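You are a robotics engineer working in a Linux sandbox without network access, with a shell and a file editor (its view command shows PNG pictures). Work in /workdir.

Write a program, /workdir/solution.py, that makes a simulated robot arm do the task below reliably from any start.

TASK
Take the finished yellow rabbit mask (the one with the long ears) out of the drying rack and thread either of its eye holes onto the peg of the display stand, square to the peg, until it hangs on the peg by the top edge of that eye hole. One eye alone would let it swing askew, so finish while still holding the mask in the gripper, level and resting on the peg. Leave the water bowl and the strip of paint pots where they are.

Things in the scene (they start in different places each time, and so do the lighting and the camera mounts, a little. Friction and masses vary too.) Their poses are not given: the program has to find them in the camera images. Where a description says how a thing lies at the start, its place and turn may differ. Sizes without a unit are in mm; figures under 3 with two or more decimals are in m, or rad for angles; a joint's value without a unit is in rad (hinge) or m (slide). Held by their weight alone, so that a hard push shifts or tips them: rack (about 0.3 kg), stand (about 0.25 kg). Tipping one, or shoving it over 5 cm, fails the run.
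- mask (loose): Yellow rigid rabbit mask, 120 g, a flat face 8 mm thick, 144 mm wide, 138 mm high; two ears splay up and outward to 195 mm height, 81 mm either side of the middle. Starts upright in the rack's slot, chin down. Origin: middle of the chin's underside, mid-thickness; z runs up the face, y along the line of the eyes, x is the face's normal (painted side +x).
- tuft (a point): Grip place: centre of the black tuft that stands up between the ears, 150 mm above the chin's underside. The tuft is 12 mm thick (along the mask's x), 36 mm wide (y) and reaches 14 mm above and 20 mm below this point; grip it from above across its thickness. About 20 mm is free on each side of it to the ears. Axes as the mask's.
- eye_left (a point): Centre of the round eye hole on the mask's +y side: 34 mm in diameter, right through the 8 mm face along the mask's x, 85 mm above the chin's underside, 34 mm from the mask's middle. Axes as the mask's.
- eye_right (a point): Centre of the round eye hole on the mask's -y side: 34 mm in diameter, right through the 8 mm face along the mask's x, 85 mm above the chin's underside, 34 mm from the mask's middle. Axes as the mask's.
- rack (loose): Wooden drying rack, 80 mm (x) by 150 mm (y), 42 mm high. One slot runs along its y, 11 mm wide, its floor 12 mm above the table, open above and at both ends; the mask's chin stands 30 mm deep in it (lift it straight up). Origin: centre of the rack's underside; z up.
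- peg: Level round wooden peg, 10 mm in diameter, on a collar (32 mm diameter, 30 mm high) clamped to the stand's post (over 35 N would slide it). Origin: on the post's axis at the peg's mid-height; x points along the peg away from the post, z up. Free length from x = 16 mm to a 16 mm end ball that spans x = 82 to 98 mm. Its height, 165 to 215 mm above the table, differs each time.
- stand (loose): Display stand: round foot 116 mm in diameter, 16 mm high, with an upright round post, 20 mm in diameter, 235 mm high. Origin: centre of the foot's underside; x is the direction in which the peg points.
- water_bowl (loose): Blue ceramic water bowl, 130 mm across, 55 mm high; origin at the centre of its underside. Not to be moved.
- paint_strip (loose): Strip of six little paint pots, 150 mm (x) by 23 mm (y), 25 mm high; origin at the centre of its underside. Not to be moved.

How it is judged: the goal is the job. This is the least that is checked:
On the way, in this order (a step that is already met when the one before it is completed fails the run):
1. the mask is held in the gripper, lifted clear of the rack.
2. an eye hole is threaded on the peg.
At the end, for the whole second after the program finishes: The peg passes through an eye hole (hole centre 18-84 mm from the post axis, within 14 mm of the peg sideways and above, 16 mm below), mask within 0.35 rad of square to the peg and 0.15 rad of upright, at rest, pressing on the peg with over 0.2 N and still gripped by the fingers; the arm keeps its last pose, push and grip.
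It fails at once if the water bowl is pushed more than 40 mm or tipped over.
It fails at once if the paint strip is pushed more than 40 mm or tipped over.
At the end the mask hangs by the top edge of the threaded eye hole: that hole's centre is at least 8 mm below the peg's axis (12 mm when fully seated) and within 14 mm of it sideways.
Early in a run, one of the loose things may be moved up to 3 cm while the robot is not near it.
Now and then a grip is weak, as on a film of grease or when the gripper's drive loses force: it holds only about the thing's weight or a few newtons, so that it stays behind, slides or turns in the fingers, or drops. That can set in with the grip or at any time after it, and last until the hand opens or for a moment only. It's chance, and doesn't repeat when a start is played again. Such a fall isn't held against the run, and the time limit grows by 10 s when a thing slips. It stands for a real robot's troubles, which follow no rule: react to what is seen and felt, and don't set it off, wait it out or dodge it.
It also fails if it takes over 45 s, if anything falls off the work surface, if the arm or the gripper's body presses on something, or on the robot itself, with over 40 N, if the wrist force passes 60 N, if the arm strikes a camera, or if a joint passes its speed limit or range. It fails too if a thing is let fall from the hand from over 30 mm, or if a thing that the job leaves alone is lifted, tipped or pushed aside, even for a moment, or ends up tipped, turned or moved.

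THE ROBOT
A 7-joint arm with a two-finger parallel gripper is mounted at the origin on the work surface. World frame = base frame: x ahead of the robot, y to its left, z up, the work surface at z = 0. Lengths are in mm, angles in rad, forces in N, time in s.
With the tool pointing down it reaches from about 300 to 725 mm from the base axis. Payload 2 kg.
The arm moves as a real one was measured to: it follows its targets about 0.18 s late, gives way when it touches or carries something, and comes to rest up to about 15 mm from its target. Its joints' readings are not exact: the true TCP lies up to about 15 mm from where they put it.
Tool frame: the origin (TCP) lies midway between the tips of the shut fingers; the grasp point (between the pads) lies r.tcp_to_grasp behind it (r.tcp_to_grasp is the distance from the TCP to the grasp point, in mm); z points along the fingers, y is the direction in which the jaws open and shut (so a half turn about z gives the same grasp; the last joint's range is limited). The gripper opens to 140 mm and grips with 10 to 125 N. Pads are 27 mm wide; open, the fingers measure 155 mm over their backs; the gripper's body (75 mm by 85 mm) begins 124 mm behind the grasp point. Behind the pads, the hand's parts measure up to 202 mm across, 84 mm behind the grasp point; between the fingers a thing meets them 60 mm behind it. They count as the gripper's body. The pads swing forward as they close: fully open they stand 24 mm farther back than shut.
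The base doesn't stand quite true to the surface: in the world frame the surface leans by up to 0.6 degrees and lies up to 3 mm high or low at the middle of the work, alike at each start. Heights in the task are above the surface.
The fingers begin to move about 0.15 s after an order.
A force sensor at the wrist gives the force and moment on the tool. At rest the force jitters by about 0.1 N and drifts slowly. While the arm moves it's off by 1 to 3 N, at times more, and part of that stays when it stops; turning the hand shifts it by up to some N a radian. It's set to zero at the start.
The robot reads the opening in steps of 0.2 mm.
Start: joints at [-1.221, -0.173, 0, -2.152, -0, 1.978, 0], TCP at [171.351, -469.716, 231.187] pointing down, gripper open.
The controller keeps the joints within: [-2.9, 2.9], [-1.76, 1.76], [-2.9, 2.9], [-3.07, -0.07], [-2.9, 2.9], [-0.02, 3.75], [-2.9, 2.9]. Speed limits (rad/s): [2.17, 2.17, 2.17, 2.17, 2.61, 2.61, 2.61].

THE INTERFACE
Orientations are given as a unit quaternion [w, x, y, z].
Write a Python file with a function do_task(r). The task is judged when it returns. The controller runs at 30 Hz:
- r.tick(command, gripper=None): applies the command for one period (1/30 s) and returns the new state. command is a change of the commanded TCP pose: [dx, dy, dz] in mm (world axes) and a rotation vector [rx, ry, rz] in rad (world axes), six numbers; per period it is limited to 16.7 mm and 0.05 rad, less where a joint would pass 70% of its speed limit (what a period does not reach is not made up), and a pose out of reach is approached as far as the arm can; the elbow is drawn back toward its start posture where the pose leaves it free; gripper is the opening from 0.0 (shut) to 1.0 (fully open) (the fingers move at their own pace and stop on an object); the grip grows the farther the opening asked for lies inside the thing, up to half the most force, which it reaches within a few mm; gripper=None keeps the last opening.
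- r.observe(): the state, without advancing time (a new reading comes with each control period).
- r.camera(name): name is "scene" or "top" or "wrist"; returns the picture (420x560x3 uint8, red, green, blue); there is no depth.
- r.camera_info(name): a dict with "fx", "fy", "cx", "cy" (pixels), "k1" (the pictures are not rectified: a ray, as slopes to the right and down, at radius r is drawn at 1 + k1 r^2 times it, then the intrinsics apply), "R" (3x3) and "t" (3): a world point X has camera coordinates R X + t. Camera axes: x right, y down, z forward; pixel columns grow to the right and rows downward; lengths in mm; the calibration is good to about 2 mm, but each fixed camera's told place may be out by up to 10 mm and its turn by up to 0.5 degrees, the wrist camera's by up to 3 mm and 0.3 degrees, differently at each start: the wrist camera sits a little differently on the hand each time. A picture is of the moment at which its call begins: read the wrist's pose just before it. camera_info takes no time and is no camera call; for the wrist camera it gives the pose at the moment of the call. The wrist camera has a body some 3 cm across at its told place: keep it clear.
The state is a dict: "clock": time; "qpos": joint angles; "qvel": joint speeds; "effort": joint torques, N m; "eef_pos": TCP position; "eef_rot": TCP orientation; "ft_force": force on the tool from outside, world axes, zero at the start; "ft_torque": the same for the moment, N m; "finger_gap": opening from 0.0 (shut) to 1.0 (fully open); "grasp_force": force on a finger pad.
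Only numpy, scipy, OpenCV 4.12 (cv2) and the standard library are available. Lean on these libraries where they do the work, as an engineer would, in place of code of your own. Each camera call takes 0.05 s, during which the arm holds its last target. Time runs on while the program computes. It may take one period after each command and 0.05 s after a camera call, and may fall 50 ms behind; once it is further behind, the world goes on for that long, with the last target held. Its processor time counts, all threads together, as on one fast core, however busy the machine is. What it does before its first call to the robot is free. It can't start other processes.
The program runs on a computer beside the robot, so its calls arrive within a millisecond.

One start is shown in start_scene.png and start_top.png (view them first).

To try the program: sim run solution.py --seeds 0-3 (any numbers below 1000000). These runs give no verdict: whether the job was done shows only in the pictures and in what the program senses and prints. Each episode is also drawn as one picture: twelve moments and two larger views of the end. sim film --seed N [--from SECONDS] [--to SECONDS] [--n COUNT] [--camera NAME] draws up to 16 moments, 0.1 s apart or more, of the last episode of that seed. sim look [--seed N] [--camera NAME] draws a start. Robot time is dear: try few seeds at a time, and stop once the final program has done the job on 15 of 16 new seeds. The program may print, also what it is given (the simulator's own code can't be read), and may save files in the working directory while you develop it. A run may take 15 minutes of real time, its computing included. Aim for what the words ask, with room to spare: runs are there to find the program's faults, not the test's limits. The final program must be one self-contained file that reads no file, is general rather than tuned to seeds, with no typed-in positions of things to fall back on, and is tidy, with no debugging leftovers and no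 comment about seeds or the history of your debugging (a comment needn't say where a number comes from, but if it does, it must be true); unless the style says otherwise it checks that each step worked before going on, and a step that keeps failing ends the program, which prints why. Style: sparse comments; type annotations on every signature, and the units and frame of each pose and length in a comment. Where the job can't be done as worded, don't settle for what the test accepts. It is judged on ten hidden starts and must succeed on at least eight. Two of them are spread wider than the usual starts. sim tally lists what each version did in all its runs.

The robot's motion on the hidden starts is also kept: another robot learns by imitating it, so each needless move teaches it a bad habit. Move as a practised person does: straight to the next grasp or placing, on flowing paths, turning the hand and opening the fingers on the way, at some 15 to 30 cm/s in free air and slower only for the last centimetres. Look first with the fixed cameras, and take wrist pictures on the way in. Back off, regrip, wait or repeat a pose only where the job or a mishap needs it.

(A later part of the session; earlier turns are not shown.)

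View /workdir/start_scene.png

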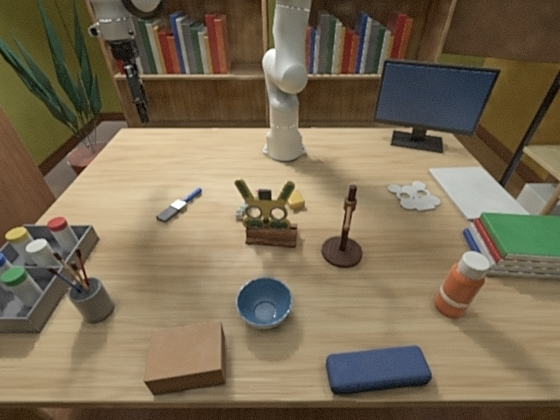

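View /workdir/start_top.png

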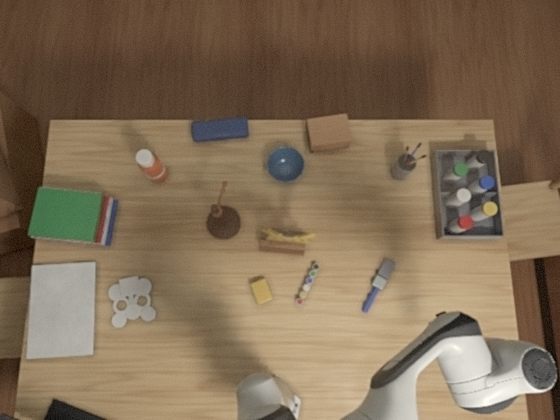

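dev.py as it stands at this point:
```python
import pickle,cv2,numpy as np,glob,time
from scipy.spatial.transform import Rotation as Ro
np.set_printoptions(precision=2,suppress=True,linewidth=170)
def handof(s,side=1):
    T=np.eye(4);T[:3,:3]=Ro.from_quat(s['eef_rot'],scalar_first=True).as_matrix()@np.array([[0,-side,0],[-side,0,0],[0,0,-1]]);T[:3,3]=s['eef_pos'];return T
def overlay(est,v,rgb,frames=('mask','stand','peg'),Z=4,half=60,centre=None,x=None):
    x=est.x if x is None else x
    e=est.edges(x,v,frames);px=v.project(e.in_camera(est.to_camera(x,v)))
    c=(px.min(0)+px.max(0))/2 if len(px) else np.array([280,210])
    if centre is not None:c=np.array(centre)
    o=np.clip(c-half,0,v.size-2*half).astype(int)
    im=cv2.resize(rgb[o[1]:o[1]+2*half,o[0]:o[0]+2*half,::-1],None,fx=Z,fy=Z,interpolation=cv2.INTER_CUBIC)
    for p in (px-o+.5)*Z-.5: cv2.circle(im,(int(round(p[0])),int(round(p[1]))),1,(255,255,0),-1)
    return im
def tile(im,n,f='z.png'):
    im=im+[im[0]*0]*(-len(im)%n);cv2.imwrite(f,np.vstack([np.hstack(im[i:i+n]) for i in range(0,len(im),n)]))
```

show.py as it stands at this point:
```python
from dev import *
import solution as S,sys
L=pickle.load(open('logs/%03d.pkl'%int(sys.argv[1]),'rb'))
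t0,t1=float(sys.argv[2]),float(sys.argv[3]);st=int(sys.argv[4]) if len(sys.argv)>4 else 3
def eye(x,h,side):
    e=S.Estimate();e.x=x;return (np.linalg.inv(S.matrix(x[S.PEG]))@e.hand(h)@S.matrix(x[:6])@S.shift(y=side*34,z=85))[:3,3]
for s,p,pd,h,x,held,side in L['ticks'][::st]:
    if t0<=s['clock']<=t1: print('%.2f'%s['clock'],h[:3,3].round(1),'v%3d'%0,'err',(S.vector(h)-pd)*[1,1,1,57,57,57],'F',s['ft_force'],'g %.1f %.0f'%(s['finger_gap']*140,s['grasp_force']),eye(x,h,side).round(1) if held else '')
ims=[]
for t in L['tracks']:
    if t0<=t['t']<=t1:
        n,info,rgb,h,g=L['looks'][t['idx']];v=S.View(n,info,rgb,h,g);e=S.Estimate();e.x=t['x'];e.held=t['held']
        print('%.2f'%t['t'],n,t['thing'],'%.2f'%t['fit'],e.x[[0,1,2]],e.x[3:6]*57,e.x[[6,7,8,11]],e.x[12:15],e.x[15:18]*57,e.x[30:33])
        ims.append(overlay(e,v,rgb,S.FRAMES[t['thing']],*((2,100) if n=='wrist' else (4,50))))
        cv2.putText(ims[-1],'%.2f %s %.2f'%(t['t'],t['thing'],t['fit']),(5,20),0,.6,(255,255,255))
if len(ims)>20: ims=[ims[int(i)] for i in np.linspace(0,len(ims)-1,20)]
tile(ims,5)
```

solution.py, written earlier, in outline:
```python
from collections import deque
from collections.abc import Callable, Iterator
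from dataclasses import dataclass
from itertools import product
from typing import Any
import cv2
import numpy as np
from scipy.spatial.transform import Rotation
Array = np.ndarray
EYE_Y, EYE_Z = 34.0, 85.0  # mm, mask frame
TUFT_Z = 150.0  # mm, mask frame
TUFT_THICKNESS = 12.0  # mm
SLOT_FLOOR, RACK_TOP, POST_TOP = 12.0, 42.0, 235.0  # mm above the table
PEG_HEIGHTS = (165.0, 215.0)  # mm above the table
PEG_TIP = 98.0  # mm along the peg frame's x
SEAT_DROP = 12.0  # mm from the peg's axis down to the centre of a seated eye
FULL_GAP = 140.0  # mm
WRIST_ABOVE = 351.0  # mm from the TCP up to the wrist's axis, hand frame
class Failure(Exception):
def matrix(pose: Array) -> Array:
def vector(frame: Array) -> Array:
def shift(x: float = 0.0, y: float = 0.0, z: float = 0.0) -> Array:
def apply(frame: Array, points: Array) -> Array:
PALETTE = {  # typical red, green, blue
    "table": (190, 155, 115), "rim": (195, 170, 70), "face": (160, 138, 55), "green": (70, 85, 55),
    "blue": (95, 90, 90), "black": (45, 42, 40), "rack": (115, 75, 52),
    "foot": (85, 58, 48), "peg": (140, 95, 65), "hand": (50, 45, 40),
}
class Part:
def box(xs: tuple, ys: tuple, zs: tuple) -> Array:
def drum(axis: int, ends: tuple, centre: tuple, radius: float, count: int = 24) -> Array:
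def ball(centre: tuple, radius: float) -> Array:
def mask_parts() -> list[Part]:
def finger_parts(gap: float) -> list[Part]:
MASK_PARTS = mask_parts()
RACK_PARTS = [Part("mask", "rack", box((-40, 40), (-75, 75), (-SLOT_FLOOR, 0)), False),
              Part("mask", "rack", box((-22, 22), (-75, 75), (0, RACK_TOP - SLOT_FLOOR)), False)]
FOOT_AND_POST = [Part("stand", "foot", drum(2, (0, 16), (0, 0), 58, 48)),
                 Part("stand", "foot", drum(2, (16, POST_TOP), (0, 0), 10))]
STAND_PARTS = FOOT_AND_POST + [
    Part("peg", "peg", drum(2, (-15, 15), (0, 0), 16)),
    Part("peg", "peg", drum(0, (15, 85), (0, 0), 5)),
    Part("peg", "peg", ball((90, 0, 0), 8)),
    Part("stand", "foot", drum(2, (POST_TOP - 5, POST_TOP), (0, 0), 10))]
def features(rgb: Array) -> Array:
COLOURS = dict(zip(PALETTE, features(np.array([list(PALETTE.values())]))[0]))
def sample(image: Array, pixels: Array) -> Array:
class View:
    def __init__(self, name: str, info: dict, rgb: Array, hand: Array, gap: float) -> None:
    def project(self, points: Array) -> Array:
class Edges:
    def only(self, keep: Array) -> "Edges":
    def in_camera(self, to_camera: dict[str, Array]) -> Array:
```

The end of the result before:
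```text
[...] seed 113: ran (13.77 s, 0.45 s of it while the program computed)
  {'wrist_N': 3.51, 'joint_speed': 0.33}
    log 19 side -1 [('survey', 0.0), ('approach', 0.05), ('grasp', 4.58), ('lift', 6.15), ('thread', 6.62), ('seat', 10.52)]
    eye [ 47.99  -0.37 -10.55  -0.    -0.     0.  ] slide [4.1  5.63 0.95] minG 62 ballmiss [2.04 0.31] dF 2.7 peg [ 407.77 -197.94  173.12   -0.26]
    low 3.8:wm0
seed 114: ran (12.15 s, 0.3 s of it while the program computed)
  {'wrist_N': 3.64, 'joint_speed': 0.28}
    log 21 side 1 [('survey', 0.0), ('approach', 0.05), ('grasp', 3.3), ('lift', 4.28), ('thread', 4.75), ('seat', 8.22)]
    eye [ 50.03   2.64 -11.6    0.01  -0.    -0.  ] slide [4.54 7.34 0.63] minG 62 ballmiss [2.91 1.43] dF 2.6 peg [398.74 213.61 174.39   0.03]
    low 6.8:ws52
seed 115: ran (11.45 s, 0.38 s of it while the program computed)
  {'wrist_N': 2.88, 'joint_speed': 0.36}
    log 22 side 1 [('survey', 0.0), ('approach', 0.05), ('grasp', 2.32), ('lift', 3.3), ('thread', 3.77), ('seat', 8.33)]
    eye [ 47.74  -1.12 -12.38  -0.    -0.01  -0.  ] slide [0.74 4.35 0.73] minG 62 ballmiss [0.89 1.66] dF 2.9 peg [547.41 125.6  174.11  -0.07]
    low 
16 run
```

```bash
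cd /workdir; cat > t5.py <<'E'
from dev import *
import solution as S
ims=[]
for k in(7,13,17):
    L=pickle.load(open('logs/%03d.pkl'%k,'rb'))
    for t in L['tracks'][:6]:print(L['looks'][t['idx']][0],t['thing'],round(t['fit'],2),t['x'][:6],t['x'][[6,7,8,11]])
    for t,i in((L['tracks'][2],0),(L['tracks'][3],1),(L['tracks'][5],0),(L['tracks'][5],1)):
        e=S.Estimate();e.x=t['x'];ims.append(overlay(e,S.View(*L['looks'][i]),L['looks'][i][2],('stand','peg'),3,75))
tile(ims,4,'z2.png')
L=pickle.load(open('logs/011.pkl','rb'));print([(round(t[0]['clock'],1),round(t[0]['grasp_force']),round(t[0]['finger_gap']*140,1)) for t in L['ticks'] if t[5]][::4])
E
python3 t5.py; python3 show.py 14 5 13 300 | grep mask
```

View /workdir/z2.png

View /workdir/z.png

```text
top mask 0.89 [ 445.96 -198.58   11.99    0.     -0.01    0.11] [0. 0. 0. 0.]
scene mask 0.78 [ 441.8  -221.81   11.9     0.     -0.01    0.06] [0. 0. 0. 0.]
scene stand 0.79 [ 441.91 -220.96   11.89    0.     -0.01    0.07] [565.36 172.39 190.    -0.05]
top stand 0.92 [ 441.34 -219.61   11.9     0.     -0.01    0.07] [562.19 187.77 190.    -0.08]
top stand 0.95 [ 441.06 -219.     11.9     0.     -0.01    0.07] [561.42 190.72 201.64   0.16]
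scene stand 0.35 [ 441.06 -219.     11.9     0.     -0.01    0.07] [561.42 190.72 201.64   0.16]
top mask 0.8 [ 432.41 -210.49   12.     -0.     -0.     -0.25] [0. 0. 0. 0.]
scene mask 0.66 [ 436.67 -184.54   11.95    0.      0.     -0.27] [0. 0. 0. 0.]
scene stand 0.88 [ 434.79 -184.36   11.97    0.      0.     -0.27] [494.33 344.52 190.    -0.03]
top stand 0.96 [ 433.89 -185.65   11.97    0.      0.     -0.27] [484.16 331.43 190.    -0.02]
top stand 0.95 [ 433.24 -185.41   11.97    0.      0.     -0.27] [482.29 332.85 181.87   0.01]
scene stand 0.19 [ 433.24 -185.41   11.97    0.      0.     -0.27] [482.29 332.85 181.87   0.01]
top mask 0.78 [453.35 -72.75  12.    -0.    -0.01  -0.03] [0. 0. 0. 0.]
scene mask 0.73 [471.45 -69.39  11.82   0.    -0.01  -0.03] [0. 0. 0. 0.]
scene stand 0.78 [469.34 -68.68  11.85   0.    -0.01  -0.03] [605.74 318.09 190.     0.03]
top stand 0.94 [467.5  -68.92  11.88   0.    -0.01  -0.03] [587.8  317.95 190.     0.02]
top stand 0.91 [467.14 -68.54  11.88   0.    -0.01  -0.03] [586.66 319.88 199.54   0.18]
scene stand 0.35 [467.14 -68.54  11.88   0.    -0.01  -0.03] [586.66 319.88 199.54   0.18]
[(5.2, 62, 10.4), (5.4, 62, 10.4), (5.6, 62, 10.4), (5.8, 67, 10.0), (5.9, 67, 10.0), (6.1, 67, 10.0), (6.3, 67, 10.0), (6.5, 67, 10.0), (6.6, 67, 10.0), (6.8, 67, 10.0), (7.0, 67, 10.0), (7.1, 67, 10.0), (7.3, 67, 10.0), (7.5, 67, 10.0), (7.6, 67, 10.0), (7.8, 67, 10.0), (7.9, 67, 10.0), (8.1, 67, 10.0), (8.3, 67, 10.0), (8.4, 67, 10.0), (8.6, 67, 10.0), (8.7, 67, 10.0), (8.9, 67, 10.0), (9.1, 67, 10.0), (9.2, 67, 10.0), (9.4, 67, 10.0), (9.6, 67, 10.0), (9.7, 67, 10.0), (9.9, 67, 10.0), (10.1, 67, 10.0), (10.2, 67, 10.0), (10.4, 67, 10.0), (10.6, 67, 10.0), (10.7, 68, 10.0), (10.9, 68, 10.0), (11.1, 68, 10.0)]
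5.42 wrist mask 0.52 [  -0.06    0.09 -128.47] [0.27 0.14 0.03] [ 419.27 -225.58  168.93    0.01] [-1.46  3.06  3.13] [0.28 0.48 0.12] [1.02 0.02 0.2 ]
5.63 scene mask 0.60 [  -0.07    0.08 -121.76] [-0.32  0.13  0.03] [ 421.15 -225.62  168.83    0.01] [-6.19  3.58  3.21] [0.28 0.51 0.03] [1.   0.05 0.2 ]
5.88 wrist mask 0.60 [  -0.1     0.44 -127.56] [0.34 0.14 0.02] [ 429.9  -204.29  171.14   -0.  ] [-9.82  4.84  3.26] [ 0.19  0.58 -0.12] [1.23 0.03 0.2 ]
6.10 scene mask 0.78 [  -0.1     0.56 -127.7 ] [0.38 0.15 0.02] [ 429.7  -204.41  171.18   -0.  ] [-10.06   5.96   3.16] [ 0.35  0.61 -0.09] [1.22 0.01 0.2 ]
6.35 wrist mask 0.73 [  -0.1     2.06 -130.77] [ 0.93  0.09 -0.03] [ 429.83 -204.32  172.13   -0.  ] [-10.88   6.13   3.19] [ 0.31  0.65 -0.13] [1.18 0.01 0.21]
6.57 scene mask 0.76 [  -0.1     1.96 -130.72] [ 0.88  0.09 -0.03] [ 429.89 -204.5   172.16   -0.  ] [-13.23   9.02   3.48] [ 0.54  0.93 -0.34] [ 1.16 -0.01  0.2 ]
6.82 wrist mask 0.71 [  -0.11    2.21 -130.37] [ 0.92  0.1  -0.02] [ 429.54 -204.52  172.72   -0.  ] [-13.4    9.07   3.46] [ 0.53  0.94 -0.35] [ 1.2  -0.01  0.2 ]
7.03 scene mask 0.73 [  -0.11    2.25 -130.49] [ 0.93  0.1  -0.02] [ 429.37 -204.57  172.74   -0.  ] [-12.79   9.31   3.  ] [ 0.59  0.88 -0.48] [ 1.19 -0.    0.2 ]
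7.28 wrist mask 0.65 [  -0.1     2.29 -131.76] [ 0.89  0.08 -0.04] [ 429.08 -204.57  173.17    0.  ] [-13.19   9.34   3.15] [ 0.6   0.92 -0.48] [ 1.16 -0.01  0.2 ]
7.50 scene mask 0.61 [  -0.1     2.18 -131.98] [ 0.83  0.08 -0.04] [ 428.77 -204.91  173.23    0.  ] [-13.66  10.86   2.23] [ 0.65  0.82 -0.66] [ 1.15 -0.02  0.19]
7.75 wrist mask 0.73 [  -0.1     2.44 -133.56] [ 0.93  0.06 -0.1 ] [ 428.51 -204.84  173.49    0.  ] [-14.05  10.84   2.36] [ 0.64  0.88 -0.63] [ 1.09 -0.02  0.19]
8.03 scene mask 0.64 [  -0.11    1.77 -131.19] [ 0.74  0.02 -0.09] [ 421.54 -205.49  177.94    0.04] [-14.83  10.17   0.66] [ 0.5  1.9 -0.1] [1.33 0.04 0.22]
8.28 wrist mask 0.56 [  -0.11    2.01 -129.39] [ 0.75  0.02 -0.1 ] [ 421.6  -205.42  177.93    0.04] [-14.57  10.23   0.59] [ 0.5   1.88 -0.12] [1.29 0.05 0.22]
8.57 scene mask 0.63 [  -0.12    1.65 -128.2 ] [ 0.65 -0.   -0.09] [ 420.58 -205.03  178.95    0.04] [-12.97  11.47  -0.56] [ 1.    1.8  -0.23] [1.35 0.1  0.25]
8.82 wrist mask 0.62 [  -0.12    1.95 -128.23] [ 0.77  0.01 -0.08] [ 420.57 -205.02  178.95    0.04] [-13.02  11.45  -0.55] [ 1.    1.81 -0.23] [1.36 0.1  0.25]
9.10 scene mask 0.63 [  -0.13    1.54 -127.31] [ 0.64  0.   -0.08] [ 420.13 -204.84  179.62    0.04] [-12.85  10.95  -1.29] [ 1.12  1.72 -0.31] [1.4  0.1  0.27]
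9.35 wrist mask 0.64 [  -0.13    2.04 -129.83] [ 0.8  -0.02 -0.1 ] [ 420.   -204.88  179.61    0.04] [-13.06  10.82  -1.12] [ 1.12  1.74 -0.31] [1.38 0.08 0.26]
9.63 scene mask 0.60 [  -0.13    1.67 -128.77] [ 0.69 -0.02 -0.1 ] [ 419.94 -204.7   179.74    0.04] [-13.94  10.71  -0.35] [ 1.16  1.83 -0.4 ] [1.41 0.08 0.29]
9.88 wrist mask 0.62 [  -0.13    2.11 -130.71] [ 0.83 -0.03 -0.11] [ 419.94 -204.7   179.74    0.04] [-14.06  10.63  -0.23] [ 1.15  1.84 -0.41] [1.4  0.08 0.29]
10.17 scene mask 0.60 [  -0.13    1.72 -129.27] [ 0.72 -0.04 -0.11] [ 419.99 -204.54  179.93    0.04] [-14.3   10.35   0.73] [ 1.14  1.77 -0.54] [1.44 0.1  0.3 ]
10.42 wrist mask 0.75 [  -0.13    2.21 -130.6 ] [ 0.86 -0.06 -0.12] [ 419.99 -204.54  179.93    0.04] [-14.34  10.3    0.85] [ 1.13  1.78 -0.54] [1.42 0.1  0.3 ]
10.70 scene mask 0.61 [  -0.13    2.01 -129.39] [ 0.8  -0.06 -0.11] [ 420.11 -204.34  180.33    0.03] [-13.45  10.61   1.05] [ 1.21  1.6  -0.72] [1.46 0.1  0.31]
10.95 wrist mask 0.72 [  -0.13    2.21 -130.69] [ 0.87 -0.07 -0.13] [ 420.09 -204.34  180.34    0.03] [-13.44  10.59   1.16] [ 1.21  1.6  -0.72] [1.44 0.09 0.31]
11.23 scene mask 0.57 [  -0.13    2.03 -129.44] [ 0.81 -0.07 -0.12] [ 420.18 -204.25  180.68    0.03] [-13.32  10.71   1.18] [ 1.22  1.59 -0.78] [1.47 0.1  0.31]
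11.48 wrist mask 0.79 [  -0.13    2.13 -130.86] [ 0.88 -0.08 -0.13] [ 420.17 -204.26  180.69    0.03] [-13.33  10.68   1.29] [ 1.22  1.59 -0.77] [1.46 0.1  0.3 ]
11.77 scene mask 0.58 [  -0.13    1.98 -129.74] [ 0.83 -0.09 -0.13] [ 420.19 -204.21  180.91    0.03] [-13.4   10.73   1.44] [ 1.23  1.57 -0.75] [1.47 0.11 0.32]
12.02 wrist mask 0.75 [  -0.13    2.21 -130.54] [ 0.87 -0.1  -0.14] [ 420.19 -204.22  180.92    0.03] [-13.37  10.72   1.5 ] [ 1.23  1.56 -0.75] [1.46 0.11 0.32]
12.30 scene mask 0.57 [  -0.13    1.98 -129.71] [ 0.8  -0.1  -0.14] [ 420.14 -204.29  181.11    0.03] [-13.52  10.79   1.59] [ 1.22  1.52 -0.78] [1.47 0.11 0.34]
```

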